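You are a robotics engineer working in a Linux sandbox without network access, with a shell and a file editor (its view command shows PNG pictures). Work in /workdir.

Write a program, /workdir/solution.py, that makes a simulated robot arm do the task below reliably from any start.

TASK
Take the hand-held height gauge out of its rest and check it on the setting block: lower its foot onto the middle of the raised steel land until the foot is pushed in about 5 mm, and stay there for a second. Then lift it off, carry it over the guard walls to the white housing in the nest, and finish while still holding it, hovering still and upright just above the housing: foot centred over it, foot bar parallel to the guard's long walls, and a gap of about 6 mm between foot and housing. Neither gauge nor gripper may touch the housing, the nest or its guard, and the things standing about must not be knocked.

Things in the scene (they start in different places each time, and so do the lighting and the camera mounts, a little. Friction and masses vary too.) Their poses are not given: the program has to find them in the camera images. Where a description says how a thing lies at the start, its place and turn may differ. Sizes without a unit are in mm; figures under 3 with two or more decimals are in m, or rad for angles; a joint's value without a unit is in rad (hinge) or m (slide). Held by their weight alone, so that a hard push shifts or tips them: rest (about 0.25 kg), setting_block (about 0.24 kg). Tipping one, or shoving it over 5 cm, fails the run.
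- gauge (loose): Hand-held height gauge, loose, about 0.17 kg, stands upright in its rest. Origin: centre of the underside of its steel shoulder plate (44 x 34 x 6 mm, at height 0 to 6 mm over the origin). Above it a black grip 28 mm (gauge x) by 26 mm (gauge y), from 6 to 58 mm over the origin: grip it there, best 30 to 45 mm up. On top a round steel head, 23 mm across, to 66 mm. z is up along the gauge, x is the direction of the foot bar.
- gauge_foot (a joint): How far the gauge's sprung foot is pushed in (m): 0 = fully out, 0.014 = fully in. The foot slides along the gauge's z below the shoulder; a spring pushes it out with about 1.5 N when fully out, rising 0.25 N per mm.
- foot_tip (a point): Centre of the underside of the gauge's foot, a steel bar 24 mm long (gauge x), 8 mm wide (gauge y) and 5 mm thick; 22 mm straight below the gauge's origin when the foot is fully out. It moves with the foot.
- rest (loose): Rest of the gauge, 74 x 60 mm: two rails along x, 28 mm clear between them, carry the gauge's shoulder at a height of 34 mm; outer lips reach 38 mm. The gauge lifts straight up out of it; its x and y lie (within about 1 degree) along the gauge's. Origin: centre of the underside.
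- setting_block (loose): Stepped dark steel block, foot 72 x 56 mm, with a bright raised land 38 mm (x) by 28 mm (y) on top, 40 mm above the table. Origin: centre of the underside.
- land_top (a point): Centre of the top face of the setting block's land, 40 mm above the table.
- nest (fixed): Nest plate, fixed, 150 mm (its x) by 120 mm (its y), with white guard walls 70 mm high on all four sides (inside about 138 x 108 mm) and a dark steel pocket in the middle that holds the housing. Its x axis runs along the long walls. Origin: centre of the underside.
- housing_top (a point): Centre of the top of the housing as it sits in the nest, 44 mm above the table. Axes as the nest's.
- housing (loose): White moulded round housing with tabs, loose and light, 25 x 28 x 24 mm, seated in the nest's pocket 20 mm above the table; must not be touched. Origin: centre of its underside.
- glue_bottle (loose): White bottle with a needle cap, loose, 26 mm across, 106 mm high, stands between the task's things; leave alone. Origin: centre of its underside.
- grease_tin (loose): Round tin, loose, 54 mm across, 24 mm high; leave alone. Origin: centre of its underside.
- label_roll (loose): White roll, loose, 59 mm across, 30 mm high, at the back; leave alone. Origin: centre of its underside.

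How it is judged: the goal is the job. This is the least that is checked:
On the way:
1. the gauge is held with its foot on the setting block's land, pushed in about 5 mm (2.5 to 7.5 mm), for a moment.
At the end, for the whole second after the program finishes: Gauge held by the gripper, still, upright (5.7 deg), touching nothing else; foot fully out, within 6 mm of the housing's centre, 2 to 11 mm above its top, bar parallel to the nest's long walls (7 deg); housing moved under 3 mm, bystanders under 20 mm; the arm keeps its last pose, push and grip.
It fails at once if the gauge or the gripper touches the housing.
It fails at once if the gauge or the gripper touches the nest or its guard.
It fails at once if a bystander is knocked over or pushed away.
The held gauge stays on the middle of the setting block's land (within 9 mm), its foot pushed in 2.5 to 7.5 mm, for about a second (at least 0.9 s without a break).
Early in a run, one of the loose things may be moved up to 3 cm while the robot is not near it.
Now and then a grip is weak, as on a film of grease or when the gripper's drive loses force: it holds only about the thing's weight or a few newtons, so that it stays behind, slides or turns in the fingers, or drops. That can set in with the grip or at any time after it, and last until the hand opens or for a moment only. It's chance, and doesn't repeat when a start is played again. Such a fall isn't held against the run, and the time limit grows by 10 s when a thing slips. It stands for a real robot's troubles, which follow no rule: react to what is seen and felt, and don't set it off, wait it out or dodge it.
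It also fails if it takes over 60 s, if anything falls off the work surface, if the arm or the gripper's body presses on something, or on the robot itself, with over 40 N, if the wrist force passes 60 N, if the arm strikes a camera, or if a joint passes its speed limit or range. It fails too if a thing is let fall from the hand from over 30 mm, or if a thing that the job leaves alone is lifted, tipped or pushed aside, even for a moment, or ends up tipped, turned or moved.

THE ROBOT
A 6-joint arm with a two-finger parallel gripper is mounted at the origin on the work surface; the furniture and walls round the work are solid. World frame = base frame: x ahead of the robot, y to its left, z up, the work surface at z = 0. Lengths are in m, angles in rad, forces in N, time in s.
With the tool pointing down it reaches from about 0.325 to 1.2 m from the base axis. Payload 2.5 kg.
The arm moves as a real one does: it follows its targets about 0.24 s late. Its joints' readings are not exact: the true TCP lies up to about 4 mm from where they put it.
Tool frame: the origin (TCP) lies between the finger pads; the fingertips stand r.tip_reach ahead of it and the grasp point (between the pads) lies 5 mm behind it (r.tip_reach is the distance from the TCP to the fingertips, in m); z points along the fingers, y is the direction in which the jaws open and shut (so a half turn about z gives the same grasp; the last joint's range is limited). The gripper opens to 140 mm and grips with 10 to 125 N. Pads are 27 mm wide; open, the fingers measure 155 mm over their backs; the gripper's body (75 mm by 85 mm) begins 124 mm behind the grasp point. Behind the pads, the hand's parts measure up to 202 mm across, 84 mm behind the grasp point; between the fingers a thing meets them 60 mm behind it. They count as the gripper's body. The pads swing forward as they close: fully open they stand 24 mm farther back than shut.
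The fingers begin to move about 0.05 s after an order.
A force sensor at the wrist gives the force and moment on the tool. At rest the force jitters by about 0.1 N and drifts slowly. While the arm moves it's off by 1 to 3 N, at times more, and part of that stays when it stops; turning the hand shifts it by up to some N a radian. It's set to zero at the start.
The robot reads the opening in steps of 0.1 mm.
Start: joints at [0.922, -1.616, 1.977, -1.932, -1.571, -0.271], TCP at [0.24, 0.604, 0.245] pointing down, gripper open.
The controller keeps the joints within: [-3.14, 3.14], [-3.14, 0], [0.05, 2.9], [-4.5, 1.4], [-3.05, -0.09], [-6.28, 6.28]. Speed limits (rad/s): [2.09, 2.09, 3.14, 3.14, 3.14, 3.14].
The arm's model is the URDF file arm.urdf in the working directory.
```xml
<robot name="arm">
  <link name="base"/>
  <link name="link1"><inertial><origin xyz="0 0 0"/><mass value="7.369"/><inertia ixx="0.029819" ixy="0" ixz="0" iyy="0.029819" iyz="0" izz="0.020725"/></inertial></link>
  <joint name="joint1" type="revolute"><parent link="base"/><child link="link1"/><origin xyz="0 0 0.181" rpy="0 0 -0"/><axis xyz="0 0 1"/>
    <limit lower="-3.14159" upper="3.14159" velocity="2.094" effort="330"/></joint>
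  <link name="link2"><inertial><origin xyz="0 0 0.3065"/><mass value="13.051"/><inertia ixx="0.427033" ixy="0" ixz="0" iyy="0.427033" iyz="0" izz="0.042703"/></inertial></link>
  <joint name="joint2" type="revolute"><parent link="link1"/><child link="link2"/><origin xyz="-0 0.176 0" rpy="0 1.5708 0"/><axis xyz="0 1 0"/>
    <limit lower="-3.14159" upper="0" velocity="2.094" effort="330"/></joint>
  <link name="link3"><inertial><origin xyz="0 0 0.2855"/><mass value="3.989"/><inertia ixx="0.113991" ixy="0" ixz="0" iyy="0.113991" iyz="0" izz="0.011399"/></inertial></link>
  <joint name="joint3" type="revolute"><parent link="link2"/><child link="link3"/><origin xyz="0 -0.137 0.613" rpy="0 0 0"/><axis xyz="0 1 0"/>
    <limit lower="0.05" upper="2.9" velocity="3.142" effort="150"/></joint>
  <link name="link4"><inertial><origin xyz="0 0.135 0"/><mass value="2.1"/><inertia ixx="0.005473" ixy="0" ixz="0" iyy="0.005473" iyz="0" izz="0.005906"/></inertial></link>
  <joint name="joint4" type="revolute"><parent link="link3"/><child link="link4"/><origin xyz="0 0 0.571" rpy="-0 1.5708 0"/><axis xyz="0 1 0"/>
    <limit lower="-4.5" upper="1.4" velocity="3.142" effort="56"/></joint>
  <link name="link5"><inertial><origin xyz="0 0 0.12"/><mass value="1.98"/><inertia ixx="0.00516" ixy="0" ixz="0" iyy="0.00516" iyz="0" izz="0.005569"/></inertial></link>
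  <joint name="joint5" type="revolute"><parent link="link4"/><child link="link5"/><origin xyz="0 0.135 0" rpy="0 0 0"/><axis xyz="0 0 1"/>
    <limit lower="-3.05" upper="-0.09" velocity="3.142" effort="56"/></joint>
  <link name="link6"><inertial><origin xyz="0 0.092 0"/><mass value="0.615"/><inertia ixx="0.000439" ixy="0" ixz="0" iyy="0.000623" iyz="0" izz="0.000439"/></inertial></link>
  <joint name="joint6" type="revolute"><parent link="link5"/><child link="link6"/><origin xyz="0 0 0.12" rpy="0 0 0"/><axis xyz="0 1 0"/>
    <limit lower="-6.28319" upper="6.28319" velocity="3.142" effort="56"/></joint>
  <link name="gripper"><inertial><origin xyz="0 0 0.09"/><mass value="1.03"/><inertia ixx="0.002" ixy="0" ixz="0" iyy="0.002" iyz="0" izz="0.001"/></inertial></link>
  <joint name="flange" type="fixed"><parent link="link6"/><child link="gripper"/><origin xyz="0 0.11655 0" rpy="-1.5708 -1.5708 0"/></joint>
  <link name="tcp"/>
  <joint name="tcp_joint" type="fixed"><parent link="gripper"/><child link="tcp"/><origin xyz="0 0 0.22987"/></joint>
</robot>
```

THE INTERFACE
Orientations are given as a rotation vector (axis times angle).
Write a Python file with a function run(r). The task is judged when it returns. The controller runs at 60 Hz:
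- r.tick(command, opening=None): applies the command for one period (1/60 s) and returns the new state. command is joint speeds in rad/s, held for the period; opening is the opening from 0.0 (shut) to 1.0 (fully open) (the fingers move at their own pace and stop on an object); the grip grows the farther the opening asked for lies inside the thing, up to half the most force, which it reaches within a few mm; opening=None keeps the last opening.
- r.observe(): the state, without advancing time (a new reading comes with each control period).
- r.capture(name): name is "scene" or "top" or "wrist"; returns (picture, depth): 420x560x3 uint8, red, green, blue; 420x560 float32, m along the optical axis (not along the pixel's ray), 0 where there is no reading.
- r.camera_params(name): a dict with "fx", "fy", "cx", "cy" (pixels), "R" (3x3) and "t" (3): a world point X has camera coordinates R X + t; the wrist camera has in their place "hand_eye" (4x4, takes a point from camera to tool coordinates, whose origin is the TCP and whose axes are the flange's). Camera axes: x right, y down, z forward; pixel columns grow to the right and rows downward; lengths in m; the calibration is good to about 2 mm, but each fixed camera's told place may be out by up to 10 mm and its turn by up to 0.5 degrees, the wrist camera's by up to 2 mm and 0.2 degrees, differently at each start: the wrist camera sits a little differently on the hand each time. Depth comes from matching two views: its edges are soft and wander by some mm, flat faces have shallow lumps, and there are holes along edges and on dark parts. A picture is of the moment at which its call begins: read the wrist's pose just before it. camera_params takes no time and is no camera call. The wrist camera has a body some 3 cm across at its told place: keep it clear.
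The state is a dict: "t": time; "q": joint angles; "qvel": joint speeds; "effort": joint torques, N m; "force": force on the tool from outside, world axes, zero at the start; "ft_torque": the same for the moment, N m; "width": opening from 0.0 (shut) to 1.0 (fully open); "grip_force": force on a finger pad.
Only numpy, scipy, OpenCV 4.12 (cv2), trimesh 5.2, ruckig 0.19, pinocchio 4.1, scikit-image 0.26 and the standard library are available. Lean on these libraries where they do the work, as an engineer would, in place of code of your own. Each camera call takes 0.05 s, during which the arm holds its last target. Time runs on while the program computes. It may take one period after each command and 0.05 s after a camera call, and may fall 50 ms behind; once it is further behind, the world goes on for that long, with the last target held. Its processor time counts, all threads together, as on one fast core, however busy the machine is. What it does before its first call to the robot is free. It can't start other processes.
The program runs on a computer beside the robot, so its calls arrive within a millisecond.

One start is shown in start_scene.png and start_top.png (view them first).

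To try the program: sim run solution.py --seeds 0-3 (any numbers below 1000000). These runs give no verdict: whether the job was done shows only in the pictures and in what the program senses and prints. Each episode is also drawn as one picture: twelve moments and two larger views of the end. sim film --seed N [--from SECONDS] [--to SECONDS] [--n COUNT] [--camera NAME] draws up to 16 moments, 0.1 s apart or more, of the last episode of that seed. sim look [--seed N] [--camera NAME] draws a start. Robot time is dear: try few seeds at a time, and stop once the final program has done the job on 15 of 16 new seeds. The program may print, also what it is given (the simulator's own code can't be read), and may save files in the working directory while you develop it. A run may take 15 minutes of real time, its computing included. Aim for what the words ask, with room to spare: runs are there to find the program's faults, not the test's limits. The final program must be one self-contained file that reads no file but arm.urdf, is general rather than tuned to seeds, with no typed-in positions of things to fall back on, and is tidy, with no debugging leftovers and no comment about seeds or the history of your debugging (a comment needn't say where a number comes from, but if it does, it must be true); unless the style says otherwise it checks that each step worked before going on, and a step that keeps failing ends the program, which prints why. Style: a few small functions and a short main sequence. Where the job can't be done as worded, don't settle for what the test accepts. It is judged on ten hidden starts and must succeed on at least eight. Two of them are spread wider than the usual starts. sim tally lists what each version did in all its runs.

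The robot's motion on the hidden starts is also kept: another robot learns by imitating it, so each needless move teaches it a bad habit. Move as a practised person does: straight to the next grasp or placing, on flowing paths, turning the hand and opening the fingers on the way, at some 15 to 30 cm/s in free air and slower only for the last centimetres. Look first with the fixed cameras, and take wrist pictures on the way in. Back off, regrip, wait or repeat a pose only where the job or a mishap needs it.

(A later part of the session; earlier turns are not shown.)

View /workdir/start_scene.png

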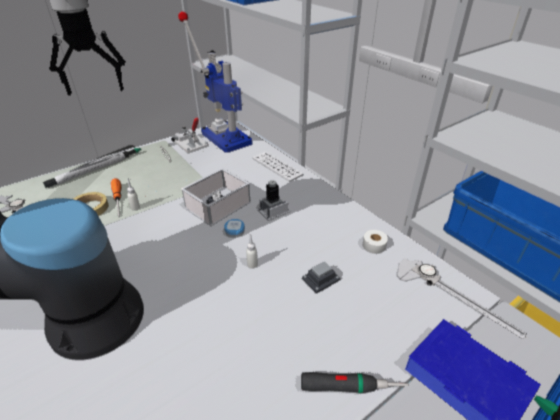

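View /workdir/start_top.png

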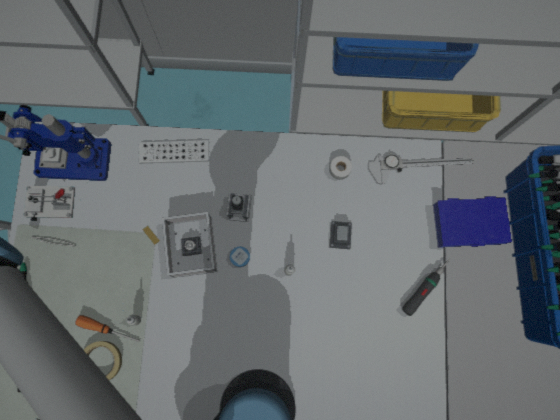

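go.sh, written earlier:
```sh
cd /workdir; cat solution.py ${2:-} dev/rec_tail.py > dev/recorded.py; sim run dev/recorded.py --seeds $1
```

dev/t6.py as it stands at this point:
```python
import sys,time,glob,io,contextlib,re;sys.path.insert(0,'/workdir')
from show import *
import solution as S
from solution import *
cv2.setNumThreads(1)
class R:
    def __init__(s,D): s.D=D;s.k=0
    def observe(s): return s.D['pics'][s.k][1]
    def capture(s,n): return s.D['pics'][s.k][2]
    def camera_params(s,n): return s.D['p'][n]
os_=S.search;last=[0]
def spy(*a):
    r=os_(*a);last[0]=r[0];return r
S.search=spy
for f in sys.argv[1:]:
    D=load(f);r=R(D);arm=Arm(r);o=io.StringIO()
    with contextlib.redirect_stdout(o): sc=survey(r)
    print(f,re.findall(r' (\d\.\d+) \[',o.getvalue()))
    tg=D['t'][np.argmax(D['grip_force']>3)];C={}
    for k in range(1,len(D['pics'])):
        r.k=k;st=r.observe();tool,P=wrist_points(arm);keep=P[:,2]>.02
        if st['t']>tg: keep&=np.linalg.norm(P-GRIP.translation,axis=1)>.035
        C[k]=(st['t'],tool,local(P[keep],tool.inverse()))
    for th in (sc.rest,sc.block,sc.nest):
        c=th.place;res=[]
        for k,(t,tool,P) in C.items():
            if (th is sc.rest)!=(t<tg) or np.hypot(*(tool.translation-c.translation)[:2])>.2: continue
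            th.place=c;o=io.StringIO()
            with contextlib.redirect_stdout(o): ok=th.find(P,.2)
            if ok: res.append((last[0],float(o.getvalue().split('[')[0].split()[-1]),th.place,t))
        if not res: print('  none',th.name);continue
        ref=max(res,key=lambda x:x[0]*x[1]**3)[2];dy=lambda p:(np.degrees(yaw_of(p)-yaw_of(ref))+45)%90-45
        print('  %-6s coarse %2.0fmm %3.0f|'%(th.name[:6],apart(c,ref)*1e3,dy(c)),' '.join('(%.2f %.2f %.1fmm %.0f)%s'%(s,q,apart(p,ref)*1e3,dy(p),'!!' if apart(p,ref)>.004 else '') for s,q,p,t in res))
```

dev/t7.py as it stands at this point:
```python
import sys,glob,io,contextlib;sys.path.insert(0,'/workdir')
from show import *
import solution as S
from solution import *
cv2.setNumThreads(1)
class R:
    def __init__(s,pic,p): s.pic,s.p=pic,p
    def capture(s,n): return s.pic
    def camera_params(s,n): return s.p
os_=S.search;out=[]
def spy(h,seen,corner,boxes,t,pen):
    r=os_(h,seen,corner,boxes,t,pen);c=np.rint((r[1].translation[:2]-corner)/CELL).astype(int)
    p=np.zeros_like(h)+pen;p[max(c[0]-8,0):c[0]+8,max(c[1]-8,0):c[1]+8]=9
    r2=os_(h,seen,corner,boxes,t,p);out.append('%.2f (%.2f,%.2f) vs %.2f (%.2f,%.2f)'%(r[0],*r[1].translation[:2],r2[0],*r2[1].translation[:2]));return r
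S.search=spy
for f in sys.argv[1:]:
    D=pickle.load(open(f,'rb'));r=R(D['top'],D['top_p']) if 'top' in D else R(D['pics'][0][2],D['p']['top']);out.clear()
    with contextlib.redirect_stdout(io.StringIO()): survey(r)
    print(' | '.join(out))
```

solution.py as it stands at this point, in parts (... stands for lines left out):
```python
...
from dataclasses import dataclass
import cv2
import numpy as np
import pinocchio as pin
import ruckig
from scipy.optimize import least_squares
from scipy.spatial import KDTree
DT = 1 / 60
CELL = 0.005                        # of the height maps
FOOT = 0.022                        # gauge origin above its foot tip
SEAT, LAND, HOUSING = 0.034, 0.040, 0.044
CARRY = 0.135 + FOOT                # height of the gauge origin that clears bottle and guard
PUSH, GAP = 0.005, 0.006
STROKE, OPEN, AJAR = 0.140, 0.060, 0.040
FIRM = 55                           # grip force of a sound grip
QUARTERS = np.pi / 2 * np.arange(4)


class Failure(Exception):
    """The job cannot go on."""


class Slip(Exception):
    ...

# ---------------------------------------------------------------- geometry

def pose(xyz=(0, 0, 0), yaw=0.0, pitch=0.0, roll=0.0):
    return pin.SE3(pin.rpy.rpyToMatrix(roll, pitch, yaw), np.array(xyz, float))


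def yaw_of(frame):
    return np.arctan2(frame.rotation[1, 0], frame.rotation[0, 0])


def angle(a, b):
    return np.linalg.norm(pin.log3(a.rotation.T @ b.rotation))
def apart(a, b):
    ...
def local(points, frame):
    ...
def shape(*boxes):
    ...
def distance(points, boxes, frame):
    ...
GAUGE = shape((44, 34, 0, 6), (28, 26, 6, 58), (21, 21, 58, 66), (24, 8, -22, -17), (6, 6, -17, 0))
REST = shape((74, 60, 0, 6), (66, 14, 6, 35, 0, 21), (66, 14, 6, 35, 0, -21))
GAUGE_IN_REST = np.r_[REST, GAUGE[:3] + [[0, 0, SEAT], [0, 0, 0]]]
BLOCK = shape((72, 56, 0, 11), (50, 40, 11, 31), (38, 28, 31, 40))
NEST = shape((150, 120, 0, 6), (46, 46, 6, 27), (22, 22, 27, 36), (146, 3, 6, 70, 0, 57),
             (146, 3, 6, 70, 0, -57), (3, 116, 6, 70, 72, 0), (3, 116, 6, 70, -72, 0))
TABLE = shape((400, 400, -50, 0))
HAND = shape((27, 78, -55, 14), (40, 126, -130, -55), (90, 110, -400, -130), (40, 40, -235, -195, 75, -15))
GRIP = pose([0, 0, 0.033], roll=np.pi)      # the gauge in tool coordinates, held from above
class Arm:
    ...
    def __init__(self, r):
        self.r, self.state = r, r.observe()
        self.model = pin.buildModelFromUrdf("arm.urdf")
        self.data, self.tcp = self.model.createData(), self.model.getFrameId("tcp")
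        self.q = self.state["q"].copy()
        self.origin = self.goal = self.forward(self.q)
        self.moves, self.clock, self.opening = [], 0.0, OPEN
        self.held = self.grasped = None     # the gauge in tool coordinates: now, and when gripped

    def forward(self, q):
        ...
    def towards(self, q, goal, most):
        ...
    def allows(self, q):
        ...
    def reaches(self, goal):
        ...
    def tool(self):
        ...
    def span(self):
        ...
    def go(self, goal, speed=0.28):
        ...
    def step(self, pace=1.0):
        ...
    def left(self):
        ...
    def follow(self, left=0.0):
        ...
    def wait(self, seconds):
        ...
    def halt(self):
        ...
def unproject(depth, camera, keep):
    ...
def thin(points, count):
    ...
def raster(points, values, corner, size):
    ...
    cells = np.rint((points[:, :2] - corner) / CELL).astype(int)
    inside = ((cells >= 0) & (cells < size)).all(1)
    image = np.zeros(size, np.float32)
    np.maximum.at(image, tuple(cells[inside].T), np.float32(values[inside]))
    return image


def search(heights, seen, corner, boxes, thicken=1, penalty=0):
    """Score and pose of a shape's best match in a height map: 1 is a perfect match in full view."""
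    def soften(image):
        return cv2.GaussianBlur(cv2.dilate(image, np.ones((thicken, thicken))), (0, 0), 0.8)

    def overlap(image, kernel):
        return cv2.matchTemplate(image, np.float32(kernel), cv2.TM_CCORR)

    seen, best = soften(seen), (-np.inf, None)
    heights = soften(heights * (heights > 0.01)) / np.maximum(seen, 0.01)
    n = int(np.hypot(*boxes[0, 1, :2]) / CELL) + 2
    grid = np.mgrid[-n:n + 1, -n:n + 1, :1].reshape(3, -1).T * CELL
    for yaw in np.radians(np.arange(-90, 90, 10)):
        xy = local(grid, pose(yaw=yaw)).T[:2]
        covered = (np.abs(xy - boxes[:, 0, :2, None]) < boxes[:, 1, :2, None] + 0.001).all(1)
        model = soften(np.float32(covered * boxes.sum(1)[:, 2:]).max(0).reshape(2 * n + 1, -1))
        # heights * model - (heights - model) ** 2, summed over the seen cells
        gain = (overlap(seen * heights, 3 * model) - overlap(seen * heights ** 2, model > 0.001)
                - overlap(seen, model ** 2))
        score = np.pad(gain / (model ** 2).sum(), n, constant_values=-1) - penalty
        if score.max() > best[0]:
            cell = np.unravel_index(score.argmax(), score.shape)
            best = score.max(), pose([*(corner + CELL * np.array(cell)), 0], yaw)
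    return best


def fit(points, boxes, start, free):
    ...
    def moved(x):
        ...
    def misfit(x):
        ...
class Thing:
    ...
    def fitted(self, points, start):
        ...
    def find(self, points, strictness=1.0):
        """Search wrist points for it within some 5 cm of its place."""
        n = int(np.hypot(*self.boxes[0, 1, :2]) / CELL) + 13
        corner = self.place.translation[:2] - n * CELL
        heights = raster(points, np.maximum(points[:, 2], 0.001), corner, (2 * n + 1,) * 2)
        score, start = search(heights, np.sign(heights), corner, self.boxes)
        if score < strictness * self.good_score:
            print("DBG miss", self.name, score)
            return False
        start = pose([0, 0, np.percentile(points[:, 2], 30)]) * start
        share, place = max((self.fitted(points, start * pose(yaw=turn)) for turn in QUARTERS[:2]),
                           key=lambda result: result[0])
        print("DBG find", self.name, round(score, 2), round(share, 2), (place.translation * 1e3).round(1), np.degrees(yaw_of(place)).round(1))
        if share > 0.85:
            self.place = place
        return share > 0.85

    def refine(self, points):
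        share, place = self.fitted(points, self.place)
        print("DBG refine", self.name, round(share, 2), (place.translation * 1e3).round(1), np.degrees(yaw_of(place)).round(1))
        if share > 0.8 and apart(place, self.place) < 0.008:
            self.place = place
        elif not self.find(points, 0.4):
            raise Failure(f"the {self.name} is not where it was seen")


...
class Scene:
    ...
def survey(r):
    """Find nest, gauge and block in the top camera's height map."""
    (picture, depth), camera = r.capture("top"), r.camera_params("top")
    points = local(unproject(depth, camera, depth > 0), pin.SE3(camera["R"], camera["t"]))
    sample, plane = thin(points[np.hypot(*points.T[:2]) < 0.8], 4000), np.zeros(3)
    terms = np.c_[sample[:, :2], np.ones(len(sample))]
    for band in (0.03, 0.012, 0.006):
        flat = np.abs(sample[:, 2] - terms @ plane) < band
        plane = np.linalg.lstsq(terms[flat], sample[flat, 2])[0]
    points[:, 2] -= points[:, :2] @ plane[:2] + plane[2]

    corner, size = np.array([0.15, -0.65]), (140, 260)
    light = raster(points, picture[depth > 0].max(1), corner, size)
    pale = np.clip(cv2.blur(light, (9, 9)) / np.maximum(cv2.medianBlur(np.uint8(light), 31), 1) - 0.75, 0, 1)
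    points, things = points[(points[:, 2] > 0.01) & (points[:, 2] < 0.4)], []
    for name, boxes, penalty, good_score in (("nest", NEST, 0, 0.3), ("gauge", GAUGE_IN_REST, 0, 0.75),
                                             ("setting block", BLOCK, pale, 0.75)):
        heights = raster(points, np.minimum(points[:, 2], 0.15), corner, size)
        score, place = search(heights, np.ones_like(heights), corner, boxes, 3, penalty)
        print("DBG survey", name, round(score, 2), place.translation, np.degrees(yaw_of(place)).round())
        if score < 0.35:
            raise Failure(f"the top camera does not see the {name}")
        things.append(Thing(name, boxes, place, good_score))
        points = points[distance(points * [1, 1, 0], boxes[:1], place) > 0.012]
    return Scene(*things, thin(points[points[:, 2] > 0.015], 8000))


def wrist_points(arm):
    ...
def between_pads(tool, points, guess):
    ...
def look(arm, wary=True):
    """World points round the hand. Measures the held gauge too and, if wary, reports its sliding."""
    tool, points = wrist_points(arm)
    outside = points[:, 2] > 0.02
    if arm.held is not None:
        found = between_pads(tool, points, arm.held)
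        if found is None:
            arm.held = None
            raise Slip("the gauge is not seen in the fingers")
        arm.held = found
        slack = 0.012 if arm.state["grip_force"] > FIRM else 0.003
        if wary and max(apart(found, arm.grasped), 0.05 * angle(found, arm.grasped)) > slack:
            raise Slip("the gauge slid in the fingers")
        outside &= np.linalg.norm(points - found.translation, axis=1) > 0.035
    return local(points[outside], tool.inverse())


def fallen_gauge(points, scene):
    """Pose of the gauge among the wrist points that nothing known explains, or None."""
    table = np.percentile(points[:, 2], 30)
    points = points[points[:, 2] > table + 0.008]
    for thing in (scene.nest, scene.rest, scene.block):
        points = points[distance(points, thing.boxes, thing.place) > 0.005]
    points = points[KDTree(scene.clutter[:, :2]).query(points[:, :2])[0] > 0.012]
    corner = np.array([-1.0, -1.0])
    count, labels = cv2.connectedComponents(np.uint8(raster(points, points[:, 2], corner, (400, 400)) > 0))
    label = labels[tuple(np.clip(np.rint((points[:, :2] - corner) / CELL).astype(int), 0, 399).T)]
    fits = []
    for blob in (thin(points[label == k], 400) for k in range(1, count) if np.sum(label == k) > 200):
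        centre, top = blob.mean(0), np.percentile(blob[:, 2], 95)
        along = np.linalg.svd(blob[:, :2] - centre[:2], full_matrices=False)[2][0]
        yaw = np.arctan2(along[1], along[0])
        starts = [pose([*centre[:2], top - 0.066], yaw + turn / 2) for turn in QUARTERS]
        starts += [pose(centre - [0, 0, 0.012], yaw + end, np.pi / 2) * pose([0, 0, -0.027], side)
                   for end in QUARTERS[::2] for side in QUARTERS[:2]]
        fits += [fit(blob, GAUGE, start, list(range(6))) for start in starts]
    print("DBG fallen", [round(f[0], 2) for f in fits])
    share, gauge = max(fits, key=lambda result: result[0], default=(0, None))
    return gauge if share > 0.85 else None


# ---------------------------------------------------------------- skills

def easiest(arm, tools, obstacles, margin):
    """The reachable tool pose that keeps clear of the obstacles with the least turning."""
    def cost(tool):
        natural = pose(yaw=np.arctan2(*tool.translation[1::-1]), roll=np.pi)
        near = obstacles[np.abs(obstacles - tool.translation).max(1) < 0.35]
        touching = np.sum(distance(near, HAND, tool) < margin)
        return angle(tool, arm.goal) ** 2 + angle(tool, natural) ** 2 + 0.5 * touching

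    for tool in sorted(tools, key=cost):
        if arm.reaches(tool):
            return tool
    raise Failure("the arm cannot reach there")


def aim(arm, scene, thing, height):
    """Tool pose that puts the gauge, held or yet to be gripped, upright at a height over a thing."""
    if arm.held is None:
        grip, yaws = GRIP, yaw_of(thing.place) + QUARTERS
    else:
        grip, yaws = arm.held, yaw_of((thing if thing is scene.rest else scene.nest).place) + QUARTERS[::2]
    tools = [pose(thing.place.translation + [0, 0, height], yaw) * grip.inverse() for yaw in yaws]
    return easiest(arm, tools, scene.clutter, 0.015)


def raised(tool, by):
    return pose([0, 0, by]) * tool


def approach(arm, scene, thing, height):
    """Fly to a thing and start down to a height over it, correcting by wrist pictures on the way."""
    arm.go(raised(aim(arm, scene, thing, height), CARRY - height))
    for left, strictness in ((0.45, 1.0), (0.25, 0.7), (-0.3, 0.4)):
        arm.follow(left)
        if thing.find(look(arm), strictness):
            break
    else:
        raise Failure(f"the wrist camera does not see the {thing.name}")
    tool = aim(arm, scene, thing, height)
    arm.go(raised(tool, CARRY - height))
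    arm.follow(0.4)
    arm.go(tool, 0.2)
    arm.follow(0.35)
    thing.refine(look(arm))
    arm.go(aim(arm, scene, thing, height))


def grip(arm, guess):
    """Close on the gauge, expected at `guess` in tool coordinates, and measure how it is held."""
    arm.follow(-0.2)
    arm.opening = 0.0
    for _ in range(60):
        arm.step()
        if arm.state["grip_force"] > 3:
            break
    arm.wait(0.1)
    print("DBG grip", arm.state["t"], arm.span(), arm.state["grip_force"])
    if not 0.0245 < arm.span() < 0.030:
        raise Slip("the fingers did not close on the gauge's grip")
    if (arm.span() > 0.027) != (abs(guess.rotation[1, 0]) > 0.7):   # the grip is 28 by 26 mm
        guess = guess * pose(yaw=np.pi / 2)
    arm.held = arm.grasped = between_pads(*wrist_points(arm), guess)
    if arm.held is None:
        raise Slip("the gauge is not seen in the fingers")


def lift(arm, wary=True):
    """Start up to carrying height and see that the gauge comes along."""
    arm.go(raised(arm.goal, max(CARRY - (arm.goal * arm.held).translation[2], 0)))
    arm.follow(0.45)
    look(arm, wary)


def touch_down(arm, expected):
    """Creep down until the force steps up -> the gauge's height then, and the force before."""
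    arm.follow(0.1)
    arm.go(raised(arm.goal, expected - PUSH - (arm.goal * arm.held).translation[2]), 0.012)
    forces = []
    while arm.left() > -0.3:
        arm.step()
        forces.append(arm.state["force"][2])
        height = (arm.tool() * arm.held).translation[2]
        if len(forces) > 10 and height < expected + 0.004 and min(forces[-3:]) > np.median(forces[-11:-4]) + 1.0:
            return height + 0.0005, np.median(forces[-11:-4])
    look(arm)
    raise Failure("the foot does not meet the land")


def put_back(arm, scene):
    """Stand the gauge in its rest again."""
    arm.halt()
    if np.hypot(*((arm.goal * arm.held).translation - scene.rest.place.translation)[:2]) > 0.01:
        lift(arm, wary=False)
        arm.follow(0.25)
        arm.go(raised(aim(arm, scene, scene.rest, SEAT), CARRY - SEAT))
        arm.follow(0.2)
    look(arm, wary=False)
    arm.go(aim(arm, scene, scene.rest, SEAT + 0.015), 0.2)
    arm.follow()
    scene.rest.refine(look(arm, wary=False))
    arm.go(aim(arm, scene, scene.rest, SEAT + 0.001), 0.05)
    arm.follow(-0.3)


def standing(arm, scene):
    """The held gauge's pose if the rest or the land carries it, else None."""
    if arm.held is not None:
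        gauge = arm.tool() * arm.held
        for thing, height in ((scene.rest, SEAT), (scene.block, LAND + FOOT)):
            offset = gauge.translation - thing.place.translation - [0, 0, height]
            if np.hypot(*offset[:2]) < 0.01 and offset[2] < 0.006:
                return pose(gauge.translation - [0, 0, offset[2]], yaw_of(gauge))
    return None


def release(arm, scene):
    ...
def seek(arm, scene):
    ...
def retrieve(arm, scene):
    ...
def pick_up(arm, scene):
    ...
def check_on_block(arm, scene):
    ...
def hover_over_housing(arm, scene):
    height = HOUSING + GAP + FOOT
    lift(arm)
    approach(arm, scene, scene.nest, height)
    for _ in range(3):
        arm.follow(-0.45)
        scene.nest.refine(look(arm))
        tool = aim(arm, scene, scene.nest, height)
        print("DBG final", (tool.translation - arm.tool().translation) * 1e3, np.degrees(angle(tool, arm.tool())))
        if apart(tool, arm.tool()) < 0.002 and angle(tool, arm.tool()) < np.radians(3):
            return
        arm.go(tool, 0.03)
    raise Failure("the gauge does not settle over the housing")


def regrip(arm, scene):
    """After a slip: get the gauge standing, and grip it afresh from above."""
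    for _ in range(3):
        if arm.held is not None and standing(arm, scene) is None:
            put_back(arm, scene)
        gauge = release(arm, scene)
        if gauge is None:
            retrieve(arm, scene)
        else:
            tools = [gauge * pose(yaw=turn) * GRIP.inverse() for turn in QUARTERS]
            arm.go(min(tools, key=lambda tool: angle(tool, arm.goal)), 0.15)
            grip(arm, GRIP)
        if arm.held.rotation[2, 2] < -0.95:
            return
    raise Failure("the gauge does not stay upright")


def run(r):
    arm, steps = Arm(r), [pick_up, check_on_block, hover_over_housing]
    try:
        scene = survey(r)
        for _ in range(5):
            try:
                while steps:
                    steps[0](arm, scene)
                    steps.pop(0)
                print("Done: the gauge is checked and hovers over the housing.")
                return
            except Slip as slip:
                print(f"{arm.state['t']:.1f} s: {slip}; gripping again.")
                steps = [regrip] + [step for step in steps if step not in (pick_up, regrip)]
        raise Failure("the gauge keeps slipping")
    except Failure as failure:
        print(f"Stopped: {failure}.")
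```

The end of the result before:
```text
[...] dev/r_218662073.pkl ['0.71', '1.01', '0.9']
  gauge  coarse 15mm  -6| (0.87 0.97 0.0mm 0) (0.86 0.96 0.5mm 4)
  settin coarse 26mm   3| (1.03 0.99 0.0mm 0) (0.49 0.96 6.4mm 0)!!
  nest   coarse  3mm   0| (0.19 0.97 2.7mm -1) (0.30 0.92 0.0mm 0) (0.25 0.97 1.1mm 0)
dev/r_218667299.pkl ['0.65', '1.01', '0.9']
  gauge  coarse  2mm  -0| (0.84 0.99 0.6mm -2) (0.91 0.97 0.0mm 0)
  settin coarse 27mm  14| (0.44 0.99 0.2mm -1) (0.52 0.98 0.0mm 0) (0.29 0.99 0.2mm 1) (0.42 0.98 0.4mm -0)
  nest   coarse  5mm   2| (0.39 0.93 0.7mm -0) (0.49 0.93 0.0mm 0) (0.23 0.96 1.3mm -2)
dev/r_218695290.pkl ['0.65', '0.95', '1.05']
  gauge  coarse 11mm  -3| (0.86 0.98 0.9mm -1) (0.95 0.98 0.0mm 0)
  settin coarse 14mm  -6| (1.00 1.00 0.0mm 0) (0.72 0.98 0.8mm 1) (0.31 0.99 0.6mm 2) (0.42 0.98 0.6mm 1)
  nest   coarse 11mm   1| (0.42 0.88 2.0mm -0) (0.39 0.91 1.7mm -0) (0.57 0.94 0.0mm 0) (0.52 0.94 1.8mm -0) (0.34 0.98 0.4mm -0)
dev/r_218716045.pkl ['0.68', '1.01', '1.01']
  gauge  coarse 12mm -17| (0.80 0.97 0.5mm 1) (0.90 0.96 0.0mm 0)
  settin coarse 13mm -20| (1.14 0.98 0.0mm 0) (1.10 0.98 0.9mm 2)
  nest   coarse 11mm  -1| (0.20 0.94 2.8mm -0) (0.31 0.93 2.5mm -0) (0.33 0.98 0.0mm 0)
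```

```bash
cd /workdir; python3 - <<'E'
s=open('solution.py').read()
def rep(a,b):
    global s
    assert s.count(a)==1,(s.count(a),a)
    s=s.replace(a,b)
rep('''"""Score and pose of a shape's best match in a height map: 1 is a perfect match in full view."""''',
    '''"""A shape's best (score, pose) in a height map for each turn, best first. Perfect and all seen is 1."""''')
rep("seen, best = soften(seen), (-np.inf, None)","seen, matches = soften(seen), []")
a=s.index("        # heights * model - ");b=s.index("def fit(")
s=s[:a]+'''        # model ** 2 - 2 * (heights - model) ** 2, summed over the seen cells
        gain = (4 * overlap(seen * heights, model) - 2 * overlap(seen * heights ** 2, model > 0.001)
                - overlap(seen, model ** 2))
        score = np.pad(gain / (model ** 2).sum(), n, constant_values=-1) - penalty
        cell = np.unravel_index(score.argmax(), score.shape)
        matches.append((score[cell], pose([*(corner + CELL * np.array(cell)), 0], yaw)))
    return sorted(matches, key=lambda match: -match[0])


'''+s[b:]
rep('''        score, start = search(heights, np.sign(heights), corner, self.boxes)
''','''        matches = search(heights, np.sign(heights), corner, self.boxes)
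        score, best = matches[0]
''')
rep('''        start = pose([0, 0, np.percentile(points[:, 2], 30)]) * start
        share, place = max((self.fitted(points, start * pose(yaw=turn)) for turn in QUARTERS[:2]),
                           key=lambda result: result[0])
''','''        crosswise = next(place for _, place in matches if abs(np.sin(angle(place, best))) > 0.9)
        table = np.percentile(points[:, 2], 30)
        share, place = max((self.fitted(points, raised(start, table)) for start in (best, crosswise)),
                           key=lambda result: result[0])
''')
rep("corner, boxes, 3, penalty)","corner, boxes, 3, penalty)[0]")
rep("apart(place, self.place) < 0.008","apart(place, self.place) < 0.012")
rep('''def raised(tool, by):
    return pose([0, 0, by]) * tool


''','')
rep('''def yaw_of(frame):''','''def raised(frame, by):
    return pose([0, 0, by]) * frame


def yaw_of(frame):''')
open('solution.py','w').write(s)
E
sed -i 's/last\[0\]=r\[0\];/last[0]=r[0][0];/; s/th.find(P,.2)/th.find(P,.15)/' dev/t6.py
sed -i 's/r=os_(h,seen,corner,boxes,t,pen);/rr=os_(h,seen,corner,boxes,t,pen);r=rr[0];/; s/r2=os_(h,seen,corner,boxes,t,p);/r2=os_(h,seen,corner,boxes,t,p)[0];/; s/));return r$/));return rr/' dev/t7.py
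export OMP_NUM_THREADS=1 OPENBLAS_NUM_THREADS=1; python3 dev/t7.py dev/[glr]_*.pkl;  python3 dev/t6.py dev/r_*.pkl
```

```text
0.65 (0.44,-0.35) vs 0.11 (0.42,-0.40) | 0.92 (0.56,0.38) vs 0.50 (0.52,0.55) | 0.94 (0.53,0.04) vs 0.65 (0.28,-0.39)
0.50 (0.45,-0.32) vs 0.04 (0.47,-0.38) | 0.93 (0.55,-0.11) vs 0.72 (0.51,0.56) | 0.94 (0.54,0.26) vs 0.71 (0.28,-0.38)
0.56 (0.42,-0.27) vs -0.16 (0.35,-0.27) | 0.93 (0.60,-0.10) vs 0.75 (0.51,0.54) | 0.92 (0.51,0.27) vs 0.64 (0.28,-0.40)
0.66 (0.45,0.31) vs -0.10 (0.40,0.33) | 0.94 (0.48,-0.22) vs 0.74 (0.53,0.55) | 0.94 (0.68,0.03) vs 0.74 (0.33,-0.43)
0.65 (0.57,-0.12) vs -0.11 (0.58,-0.08) | 0.93 (0.36,-0.25) vs 0.74 (0.50,0.53) | 0.95 (0.38,0.22) vs 0.65 (0.53,-0.31)
0.60 (0.60,-0.01) vs -0.10 (0.65,-0.01) | 0.95 (0.53,0.22) vs 0.74 (0.52,0.55) | 0.94 (0.42,-0.18) vs 0.70 (0.66,-0.17)
0.61 (0.60,-0.03) vs -0.12 (0.62,-0.08) | 0.92 (0.56,0.26) vs 0.62 (0.52,0.55) | 0.91 (0.45,-0.37) vs 0.67 (0.29,-0.38)
0.61 (0.57,-0.12) vs -0.14 (0.58,-0.08) | 0.93 (0.36,-0.25) vs 0.72 (0.51,0.53) | 0.93 (0.38,0.22) vs 0.65 (0.28,-0.40)
0.60 (0.60,-0.01) vs -0.14 (0.68,0.01) | 0.92 (0.53,0.21) vs 0.63 (0.52,0.55) | 0.94 (0.42,-0.18) vs 0.70 (0.65,-0.17)
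0.68 (0.44,-0.35) vs 0.13 (0.42,-0.41) | 0.91 (0.57,0.38) vs 0.57 (0.52,0.55) | 0.95 (0.53,0.04) vs 0.65 (0.29,-0.40)
0.60 (0.42,-0.26) vs -0.08 (0.35,-0.27) | 0.93 (0.60,-0.10) vs 0.65 (0.51,0.54) | 0.95 (0.51,0.27) vs 0.62 (0.65,-0.22)
0.53 (0.45,-0.32) vs 0.04 (0.48,-0.38) | 0.90 (0.55,-0.12) vs 0.63 (0.50,0.55) | 0.92 (0.54,0.26) vs 0.65 (0.28,-0.38)
0.67 (0.45,0.31) vs -0.07 (0.51,0.30) | 0.91 (0.47,-0.23) vs 0.76 (0.53,0.55) | 0.94 (0.68,0.03) vs 0.70 (0.29,-0.39)
0.67 (0.47,-0.19) vs 0.01 (0.43,-0.17) | 0.92 (0.40,0.19) vs 0.65 (0.51,0.55) | 0.93 (0.57,0.09) vs 0.70 (0.29,-0.39)
0.62 (0.51,0.05) vs -0.08 (0.44,0.06) | 0.92 (0.40,0.20) vs 0.73 (0.52,0.54) | 0.92 (0.46,-0.22) vs 0.70 (0.66,-0.17)
0.62 (0.44,0.18) vs 0.01 (0.51,0.18) | 0.87 (0.47,-0.36) vs 0.62 (0.51,0.54) | 0.93 (0.68,0.06) vs 0.65 (0.66,-0.17)
0.65 (0.59,-0.04) vs -0.08 (0.58,0.01) | 0.90 (0.57,0.12) vs 0.69 (0.51,0.54) | 0.89 (0.48,-0.38) vs 0.66 (0.28,-0.39)
0.66 (0.54,-0.05) vs -0.08 (0.51,-0.09) | 0.87 (0.50,-0.19) vs 0.69 (0.52,0.54) | 0.93 (0.55,0.30) vs 0.67 (0.64,-0.21)
0.68 (0.42,-0.25) vs -0.03 (0.37,-0.23) | 0.94 (0.38,0.22) vs 0.65 (0.53,0.55) | 0.93 (0.67,-0.09) vs 0.72 (0.69,-0.18)
dev/r_217825939.pkl ['0.61', '0.93', '0.93']
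  gauge  coarse 12mm -10| (0.74 0.98 2.1mm -0) (0.79 0.97 0.0mm 0)
  settin coarse 10mm   7| (0.83 1.00 0.0mm 0) (0.80 0.99 0.5mm 1) (0.37 0.98 1.0mm -1)
  none nest
dev/r_217843724.pkl ['0.6', '0.92', '0.94']
  gauge  coarse  7mm  -5| (0.70 0.97 0.0mm 0) (0.65 0.97 1.6mm -1)
  settin coarse 32mm  -8| (0.81 1.00 0.3mm 2) (0.88 0.99 0.0mm 0) (0.39 0.99 1.8mm 0) (0.83 0.99 0.9mm 0)
  none nest
dev/r_218489253.pkl ['0.68', '0.91', '0.95']
  gauge  coarse 13mm  -7| (0.72 0.98 0.0mm 0) (0.74 0.96 2.0mm -1)
  settin coarse 19mm  -2| (0.65 0.97 0.0mm 0) (0.55 0.99 0.5mm 4) (0.35 0.98 0.8mm 3) (0.44 0.98 0.6mm 3)
  none nest
dev/r_218489591.pkl ['0.6', '0.93', '0.95']
  gauge  coarse 18mm  -3| (0.73 0.98 0.0mm 0) (0.78 0.96 0.3mm -2)
  settin coarse 22mm   7| (0.86 1.00 0.0mm 0) (0.70 0.98 1.1mm -3) (0.39 0.99 0.9mm -2) (0.43 0.97 8.1mm -1)!!
  none nest
dev/r_218493329.pkl ['0.53', '0.9', '0.92']
  gauge  coarse  6mm   4| (0.72 0.97 1.2mm -0) (0.77 0.95 0.0mm 0)
  settin coarse 35mm  -4| (0.91 0.99 0.0mm 0) (0.77 0.97 1.1mm 1) (0.41 0.99 1.6mm -3) (0.48 0.99 1.3mm -1)
  none nest
dev/r_218495589.pkl ['0.67', '0.91', '0.94']
  gauge  coarse  7mm   3| (0.77 0.96 0.8mm 1) (0.81 0.96 0.0mm 0)
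  settin coarse 14mm  -7| (0.88 1.00 0.0mm 0)
  none nest
dev/r_218660908.pkl ['0.67', '0.92', '0.93']
  gauge  coarse  3mm   7| (0.77 0.98 0.0mm 0) (0.72 0.97 0.4mm 1)
  settin coarse 20mm   9| (0.93 0.99 0.0mm 0) (0.61 0.99 1.0mm -0) (0.39 0.99 0.6mm -1) (0.48 0.98 1.2mm -2) (0.88 1.00 1.8mm 0)
  none nest
dev/r_218662071.pkl ['0.62', '0.92', '0.92']
  gauge  coarse  5mm  -5| (0.67 0.97 1.3mm 2) (0.72 0.95 0.0mm 0)
  settin coarse 30mm  -3| (0.35 0.90 5.0mm -6)!! (0.17 0.99 9.9mm -0)!! (0.89 0.98 0.0mm 0) (0.78 0.98 1.3mm 3) (0.30 0.99 1.4mm 0) (0.43 0.99 1.5mm 1) (0.44 0.96 7.8mm -3)!!
  nest   coarse  6mm   2| (0.05 0.91 0.0mm 0)
dev/r_218662073.pkl ['0.62', '0.87', '0.93']
  gauge  coarse 15mm  -6| (0.79 0.97 0.0mm 0) (0.75 0.96 0.6mm -1)
  settin coarse 26mm   3| (0.95 0.99 0.0mm 0) (0.58 1.00 0.6mm 2)
  none nest
dev/r_218667299.pkl ['0.65', '0.9', '0.89']
  gauge  coarse  2mm  -9| (0.72 0.98 0.0mm 0) (0.73 0.97 0.7mm 1)
  settin coarse 27mm  -6| (0.15 0.96 13.3mm 5)!! (0.47 0.99 0.3mm -1) (0.53 0.98 0.0mm 0) (0.33 0.98 0.1mm -1) (0.44 0.98 0.5mm -0)
  none nest
dev/r_218695290.pkl ['0.66', '0.87', '0.93']
  gauge  coarse 11mm -12| (0.72 0.98 1.0mm -0) (0.75 0.97 0.0mm 0)
  settin coarse 14mm   4| (0.87 1.00 0.0mm 0) (0.73 0.98 1.0mm -0) (0.41 0.99 0.6mm 1) (0.51 0.99 0.7mm -0)
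  nest   coarse  9mm   1| (0.30 0.88 0.0mm 0)
dev/r_218716045.pkl ['0.68', '0.94', '0.93']
  gauge  coarse 12mm   3| (0.72 0.98 0.4mm 2) (0.77 0.96 0.0mm 0)
  settin coarse 13mm -10| (0.89 0.98 0.0mm 0) (0.85 0.98 0.9mm 2)
  none nest
```

```bash
cd /workdir; sed -i 's/corner, boxes, thicken=1, penalty=0/corner, boxes, penalty=0/; s/np.ones((thicken, thicken))/np.ones((3, 3))/; s/corner, boxes, 3, penalty)/corner, boxes, penalty)/' solution.py
export OMP_NUM_THREADS=1 OPENBLAS_NUM_THREADS=1; python3 dev/t6.py dev/r_*.pkl
```

```text
dev/r_217825939.pkl ['0.61', '0.93', '0.93']
  gauge  coarse 14mm -10| (0.90 0.98 0.0mm 0) (0.77 0.97 2.5mm 1)
  settin coarse 10mm   7| (0.91 1.00 0.0mm 0) (0.85 0.99 0.4mm 2) (0.60 0.98 1.0mm -1)
  nest   coarse 13mm  -0| (0.63 0.94 0.0mm 0) (0.65 0.92 0.6mm -0) (0.46 0.97 1.1mm -0)
dev/r_217843724.pkl ['0.6', '0.92', '0.94']
  gauge  coarse  7mm  -5| (0.86 0.97 0.0mm 0) (0.85 0.96 1.7mm -1)
  settin coarse 32mm -10| (0.87 1.00 0.0mm 0) (0.87 0.99 0.3mm -2) (0.67 0.99 2.1mm -1) (0.85 0.99 1.0mm -1)
  nest   coarse 10mm   2| (0.61 0.93 0.0mm 0) (0.35 0.95 2.8mm 1) (0.60 0.93 0.9mm 0) (0.48 0.95 1.5mm 1)
dev/r_218489253.pkl ['0.68', '0.91', '0.95']
  gauge  coarse 13mm  -7| (0.83 0.98 0.0mm 0) (0.84 0.96 2.0mm -1)
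  settin coarse 19mm  -6| (0.72 0.97 0.5mm -4) (0.71 0.99 0.0mm 0) (0.59 0.98 0.8mm -1) (0.64 0.98 0.4mm -0)
  nest   coarse  7mm   2| (0.24 0.95 1.4mm 0) (0.33 0.98 0.4mm 1) (0.67 0.94 0.7mm -0) (0.67 0.94 0.0mm 0) (0.55 0.96 0.4mm 0)
dev/r_218489591.pkl ['0.6', '0.93', '0.95']
  gauge  coarse 18mm  -3| (0.89 0.98 0.0mm 0) (0.91 0.96 0.3mm -2)
  settin coarse 22mm   7| (0.94 1.00 0.0mm 0) (0.77 0.98 1.1mm -3) (0.61 0.99 0.9mm -2) (0.63 1.00 1.3mm -3)
  nest   coarse  9mm  -0| (0.31 0.95 1.8mm 0) (0.46 0.94 0.7mm -1) (0.56 0.93 0.0mm 0) (0.38 0.97 1.6mm -0)
dev/r_218493329.pkl ['0.53', '0.9', '0.92']
  gauge  coarse  6mm   5| (0.82 0.97 0.0mm 0) (0.68 0.95 1.4mm 2)
  settin coarse 35mm  -4| (0.94 0.99 0.0mm 0) (0.82 0.98 1.1mm 1) (0.64 0.99 1.6mm -3) (0.68 0.99 1.3mm -1)
  nest   coarse  6mm -12| (0.45 0.96 2.2mm -1) (0.27 0.93 1.3mm 1) (0.52 0.93 0.0mm 0) (0.38 0.97 0.9mm 0)
dev/r_218495589.pkl ['0.67', '0.91', '0.94']
  gauge  coarse  7mm   2| (0.89 0.96 0.0mm 0) (0.84 0.97 0.8mm -2)
  settin coarse 14mm  -7| (0.94 1.00 0.0mm 0)
  nest   coarse 11mm  -5| (0.39 0.98 1.0mm -2) (0.49 0.94 0.6mm -0) (0.23 0.93 0.9mm -0) (0.60 0.92 1.5mm -2) (0.53 0.98 0.0mm 0)
dev/r_218660908.pkl ['0.67', '0.92', '0.93']
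  gauge  coarse  3mm   7| (0.90 0.98 0.0mm 0) (0.47 0.97 0.2mm -0)
  settin coarse 21mm   9| (0.95 0.99 1.8mm -0) (0.48 0.99 1.1mm 0) (0.59 0.99 1.3mm -1) (0.65 0.98 0.8mm -2) (0.97 1.00 0.0mm 0)
  nest   coarse  9mm  -0| (0.52 0.94 2.2mm 0) (0.64 0.95 0.0mm 0) (0.47 0.98 1.2mm 0)
dev/r_218662071.pkl ['0.62', '0.92', '0.92']
  gauge  coarse  5mm  -7| (0.77 0.96 0.0mm 0) (0.55 0.96 1.4mm -3)
  settin coarse 30mm  -6| (0.48 0.89 4.9mm 38)!! (0.32 0.99 0.2mm -3) (0.75 0.99 1.2mm -0) (0.83 0.98 0.0mm 0) (0.57 0.99 0.7mm -2) (0.64 0.99 0.7mm -2) (0.58 0.86 12.7mm -8)!!
  nest   coarse  6mm   2| (0.41 0.91 1.5mm -0) (0.55 0.90 1.5mm 0) (0.62 0.92 0.0mm 0) (0.46 0.96 0.3mm 1)
dev/r_218662073.pkl ['0.62', '0.87', '0.93']
  gauge  coarse 15mm  -6| (0.90 0.97 0.0mm 0) (0.79 0.96 0.6mm -1)
  settin coarse 26mm   3| (0.97 0.99 0.0mm 0) (0.68 0.96 6.4mm 0)!!
  nest   coarse  3mm   0| (0.32 0.97 2.7mm -1) (0.48 0.92 0.0mm 0) (0.37 0.97 2.0mm -0)
dev/r_218667299.pkl ['0.65', '0.9', '0.89']
  gauge  coarse  2mm  -9| (0.20 0.95 3.8mm -0) (0.83 0.98 0.0mm 0) (0.74 0.97 0.6mm 2)
  settin coarse 27mm  -5| (0.28 0.97 4.1mm 8)!! (0.65 0.99 0.0mm 0) (0.44 0.98 0.3mm 2) (0.56 0.99 0.3mm 2) (0.65 0.98 0.5mm 1)
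  nest   coarse  5mm   2| (0.10 1.00 40.7mm 1)!! (0.14 0.98 47.2mm -2)!! (0.36 0.93 0.7mm -0) (0.66 0.93 0.0mm 0) (0.51 0.96 1.3mm -2)
dev/r_218695290.pkl ['0.66', '0.87', '0.93']
  gauge  coarse 12mm -13| (0.83 0.98 0.0mm 0) (0.65 0.96 1.4mm -0)
  settin coarse 14mm   4| (0.94 1.00 0.0mm 0) (0.81 0.98 0.9mm 0) (0.63 0.99 0.6mm 1) (0.71 0.98 0.5mm 1)
  nest   coarse 11mm   1| (0.36 0.88 3.2mm 0) (0.30 0.91 2.9mm 0) (0.56 0.94 1.8mm 0) (0.63 0.94 0.0mm 0) (0.47 0.98 1.4mm 0)
dev/r_218716045.pkl ['0.68', '0.94', '0.93']
  gauge  coarse 12mm   0| (0.78 0.98 0.0mm 0) (0.83 0.96 0.4mm 6)
  settin coarse 12mm -12| (0.91 0.98 0.9mm -2) (0.91 0.98 0.0mm 0)
  nest   coarse 11mm  -1| (0.35 0.94 2.8mm -0) (0.49 0.95 0.2mm -0) (0.52 0.98 0.0mm 0)
```

```bash
cd /workdir; python3 - <<'E'
s=open('solution.py').read()
def rep(a,b):
    global s
    assert s.count(a)==1,(s.count(a),a)
    s=s.replace(a,b)
rep('NEST, 0, 0.3), ("gauge", GAUGE_IN_REST, 0, 0.75)','NEST, 0, 0.28), ("gauge", GAUGE_IN_REST, 0, 0.7)')
rep('BLOCK, pale, 0.75)','BLOCK, pale, 0.7)')
rep("self.find(points, 0.4)","self.find(points, 0.6)")
rep("if score < 0.35:","if score < 0.25:")
rep("FIRM = 55                           # grip force of a sound grip\n","FIRM, WEAK = 55, 25                 # pad force of a sound grip, and of one that may not hold\n")
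rep('''        self.held = self.grasped = None     # the gauge in tool coordinates: now, and when gripped
''','''        self.held = self.grasped = None     # the gauge in tool coordinates: now, and when gripped
        self.seen = None                    # its world pose in the last picture
''')
rep("        arm.held = found\n","        arm.held, arm.seen = found, tool * found\n")
a=s.index("def easiest(");b=s.index("def grip(")
s=s[:a]+'''def easiest(arm, tools, obstacles, margin):
    """Of some tool poses, a reachable one that clears the obstacles, with the camera facing ahead."""
    def cost(tool):
        near = obstacles[np.abs(obstacles - tool.translation).max(1) < 0.35]
        touching = np.sum(distance(near, HAND, tool) < margin)
        return angle(tool, pose(roll=np.pi)) + 0.2 * angle(tool, arm.goal) + 0.2 * touching

    for tool in sorted(tools, key=cost):
        if arm.reaches(tool):
            return tool
    raise Failure("the arm cannot reach there")


def nearest(arm, tools):
    return min(tools, key=lambda tool: angle(tool, arm.goal))


def over(arm, scene, thing, height):
    """The tool poses that have the gauge, held or yet to be gripped, upright at a height over a thing."""
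    if arm.held is None:
        hold, yaws = GRIP, yaw_of(thing.place) + QUARTERS
    else:
        hold, yaws = arm.held, yaw_of((thing if thing is scene.rest else scene.nest).place) + QUARTERS[::2]
    return [pose(thing.place.translation + [0, 0, height], yaw) * hold.inverse() for yaw in yaws]


def fly(arm, scene, thing, height):
    arm.go(raised(easiest(arm, over(arm, scene, thing, height), scene.clutter, 0.015), CARRY - height))


def aim(arm, scene, thing, height, speed=0.2):
    arm.go(nearest(arm, over(arm, scene, thing, height)), speed)


def approach(arm, scene, thing, height):
    """Fly to a thing and start down to a height over it, correcting by wrist pictures on the way."""
    fly(arm, scene, thing, height)
    for left, strictness in ((0.45, 1.0), (0.1, 0.8), (-0.3, 0.6)):
        arm.follow(left)
        if thing.find(look(arm), strictness):
            break
    else:
        raise Failure(f"the wrist camera does not see the {thing.name}")
    aim(arm, scene, thing, CARRY)
    arm.follow(0.4)
    aim(arm, scene, thing, height)
    arm.follow(0.35)
    thing.refine(look(arm))
    aim(arm, scene, thing, height)


'''+s[b:]
rep('''    arm.held = arm.grasped = between_pads(*wrist_points(arm), guess)
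    if arm.held is None:
        raise Slip("the gauge is not seen in the fingers")
''','''    arm.held = guess
    look(arm, wary=False)
    arm.grasped = arm.held
''')
rep('''        slack = 0.012 if''','''        slack = 0.012 if''')
a=s.index("def lift(");b=s.index("def touch_down(")
s=s[:a]+'''def lift(arm, wary=True):
    """Start up to carrying height, and see that the gauge comes along."""
    start = arm.tool()
    arm.go(raised(arm.goal, max(CARRY - (arm.goal * arm.held).translation[2], 0)))
    while arm.left() > 0.45:
        if wary and arm.state["grip_force"] < WEAK and apart(arm.tool(), start) < 0.002:
            raise Slip("the grip is too weak to lift the gauge")
        arm.step()
    look(arm, wary)


'''+s[b:]
rep("        arm.go(raised(aim(arm, scene, scene.rest, SEAT), CARRY - SEAT))\n","        fly(arm, scene, scene.rest, SEAT)\n")
rep("arm.go(aim(arm, scene, scene.rest, SEAT + 0.015), 0.2)","aim(arm, scene, scene.rest, SEAT + 0.015)")
rep('''    arm.go(aim(arm, scene, scene.rest, SEAT + 0.001), 0.05)
    arm.follow(-0.3)
''','''    aim(arm, scene, scene.rest, SEAT + 0.001, 0.05)
    arm.follow(-0.3)
    look(arm, wary=False)
''')
rep("        gauge = arm.tool() * arm.held\n        for","        gauge = arm.seen\n        for")
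rep("        tool = aim(arm, scene, scene.nest, height)\n","        tool = nearest(arm, over(arm, scene, scene.nest, height))\n")
rep("apart(tool, arm.tool()) < 0.002 and","apart(tool, arm.tool()) < 0.0025 and")
rep('''            tools = [gauge * pose(yaw=turn) * GRIP.inverse() for turn in QUARTERS]
            arm.go(min(tools, key=lambda tool: angle(tool, arm.goal)), 0.15)
''','''            arm.go(nearest(arm, [gauge * pose(yaw=turn) * GRIP.inverse() for turn in QUARTERS]), 0.15)
''')
rep("        for _ in range(5):\n","        for _ in range(7):\n")
rep("[round(f[0], 2) for f in fits]","np.round([f[0] for f in fits], 2)")
open('solution.py','w').write(s)
E
cat > dev/drop.py <<'E'

_tick_run = run
def run(r):
    import os
    tick=r.tick; st={'t0':None,'done':False}; delay=float(open('dev/delay').read())
    def t2(c,o=None):
        s=r.observe()
        if st['t0'] is None and s['grip_force']>3: st['t0']=s['t']
        if st['t0'] is not None and delay<s['t']-st['t0']<delay+.12: o=0.23
        return tick(c,o)
    r.tick=t2
    _tick_run(r)
E
echo 1.7 > dev/delay; bash dev/go.sh 1-2 dev/drop.py | grep -v "DBG survey\|drawn"
```

```text
seed 1: ran (21.52 s, 0.95 s of it while the program computed)
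  peaks (forces smoothed over 0.04 s; joint_speed as a share of its limit): {'wrist_N': 59.88, 'joint_speed': 0.47}
  printed:
    DBG find gauge 0.88 0.98 [ 550.3 -125.1    3.6] 17.1
    DBG refine gauge 0.95 [ 550.8 -125.7    3.2] 18.1
    DBG grip 4.9 0.0261283634660244 62.01172471046448
    DBG pads 247 0.99 [-0.6  0.  34.1] 0.1 478 [-0.6 -2.1 34.1]
    DBG pads 323 1.0 [-1.  -2.1 34.1] 0.4 483 [-0.8 -2.8 34.1]
    6.7 s: the gauge left the fingers; gripping again.
    DBG miss nest 0.0
    DBG miss setting block 0.22253291
    DBG fallen [0.5  0.53 0.51 0.46 0.88 0.89 0.95 0.95 0.65 0.66 0.63 0.65 0.67 0.69
     0.61 0.61 0.12 0.12 0.12 0.12 0.26 0.26 0.24 0.26]
    DBG gauge   R =
     -0.977893  -0.003376  -0.209077
     -0.208911  0.0587509   0.976168
    0.00898792   0.998267 -0.0581574
      p =  0.518463   0.14726 0.0198708
    
    DBG touching 0
    DBG grip 11.8917 0.026820673919453794 62.892707079154775
    DBG pads 361 0.93 [-28.6   0.   23.2] 0.7 306 [-28.4  -1.9  23.6]
    DBG pads 399 0.99 [-28.9  -1.9  23.5] 0.3 228 [-28.8  -2.8  23.6]
    DBG pads 569 0.99 [-29.   -2.8  23.6] 0.3 214 [-28.9  -2.9  23.8]
    DBG pads 361 0.99 [-29.   -2.9  23.4] 0.6 213 [-28.8  -2.8  23.7]
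    DBG refine gauge 0.94 [ 545.  -126.3    0.8] 7.6
    DBG pads 279 1.0 [-28.6  -2.8  23.4] 0.5 220 [-28.4  -3.2  23.6]
    DBG pads 188 0.97 [-58.   -3.6  31.3] 1.6 4 [-57.4  -3.6  32.2]
    DBG find nest 0.43 0.94 [ 459.8 -327.7    3. ] 2.8
    DBG miss setting block 1.1345198e-16
    DBG fallen [0.78 0.81 0.8  0.81 0.96 0.97 0.95 0.95 0.57 0.56 0.53 0.44 0.85 0.83
     0.66 0.64 0.36 0.36 0.36 0.36 0.51 0.57 0.43 0.5 ]
    DBG gauge   R =
      -0.83672  0.0294443   0.546839
      0.545389 -0.0454694   0.836949
     0.0495078   0.998532  0.0219866
      p =  0.398918 0.0633445 0.0129795
    
    DBG touching 41
    Stopped: there is no room to grip the fallen gauge.
    dev/r_219014971.pkl
seed 2: ran (15.78 s, 0.53 s of it while the program computed)
  peaks (forces smoothed over 0.04 s; joint_speed as a share of its limit): {'wrist_N': 39.9, 'joint_speed': 0.38}
  printed:
    DBG find gauge 0.9 0.97 [ 469.3 -222.7    3.2] -12.4
    DBG refine gauge 0.96 [ 469.3 -222.7    2.6] -12.5
    DBG grip 4.975 0.026130733641147614 62.08818197250366
    DBG pads 225 1.0 [ 0.6  0.  33.9] 0.4 501 [ 0.8 -1.1 33.9]
    DBG pads 306 1.0 [ 0.6 -1.1 33.9] 0.1 484 [ 0.7 -1.2 33.9]
    6.8 s: the gauge left the fingers; gripping again.
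    DBG miss nest 0.0676378
    DBG find setting block 0.82 1.0 [684.1  36.2   3.1] -1.9
    DBG fallen [0.47 0.46 0.46 0.46 0.94 0.94 0.87 0.85 0.14 0.13 0.14 0.14 0.3  0.31
     0.31 0.32]
    DBG gauge   R =
     -0.990265 -0.0195383   0.137819
      0.136418  0.0606212   0.988795
    -0.0276741    0.99797 -0.0573656
      p =    0.616138 0.000875382   0.0194106
    
    DBG touching 12
    DBG grip 11.6583 0.04243171414449811 13.0230369192941
    11.7 s: the fingers did not close on the gauge's grip; gripping again.
    DBG miss nest 1.1849315e-16
    DBG miss setting block 0.5384357
    DBG fallen [0.36 0.36 0.36 0.36 0.72 0.74 0.83 0.84 0.54 0.53 0.54 0.54 1.   1.
     1.   1.  ]
    DBG gauge   R =
      0.0040101   0.0928461    0.995672
       0.108481    0.989764   -0.092732
       -0.99409    0.108383 -0.00610295
      p =    0.640537    0.189371 -0.00207019
    
    DBG touching 54
    Stopped: there is no room to grip the fallen gauge.
    dev/r_219002837.pkl
2 run
```

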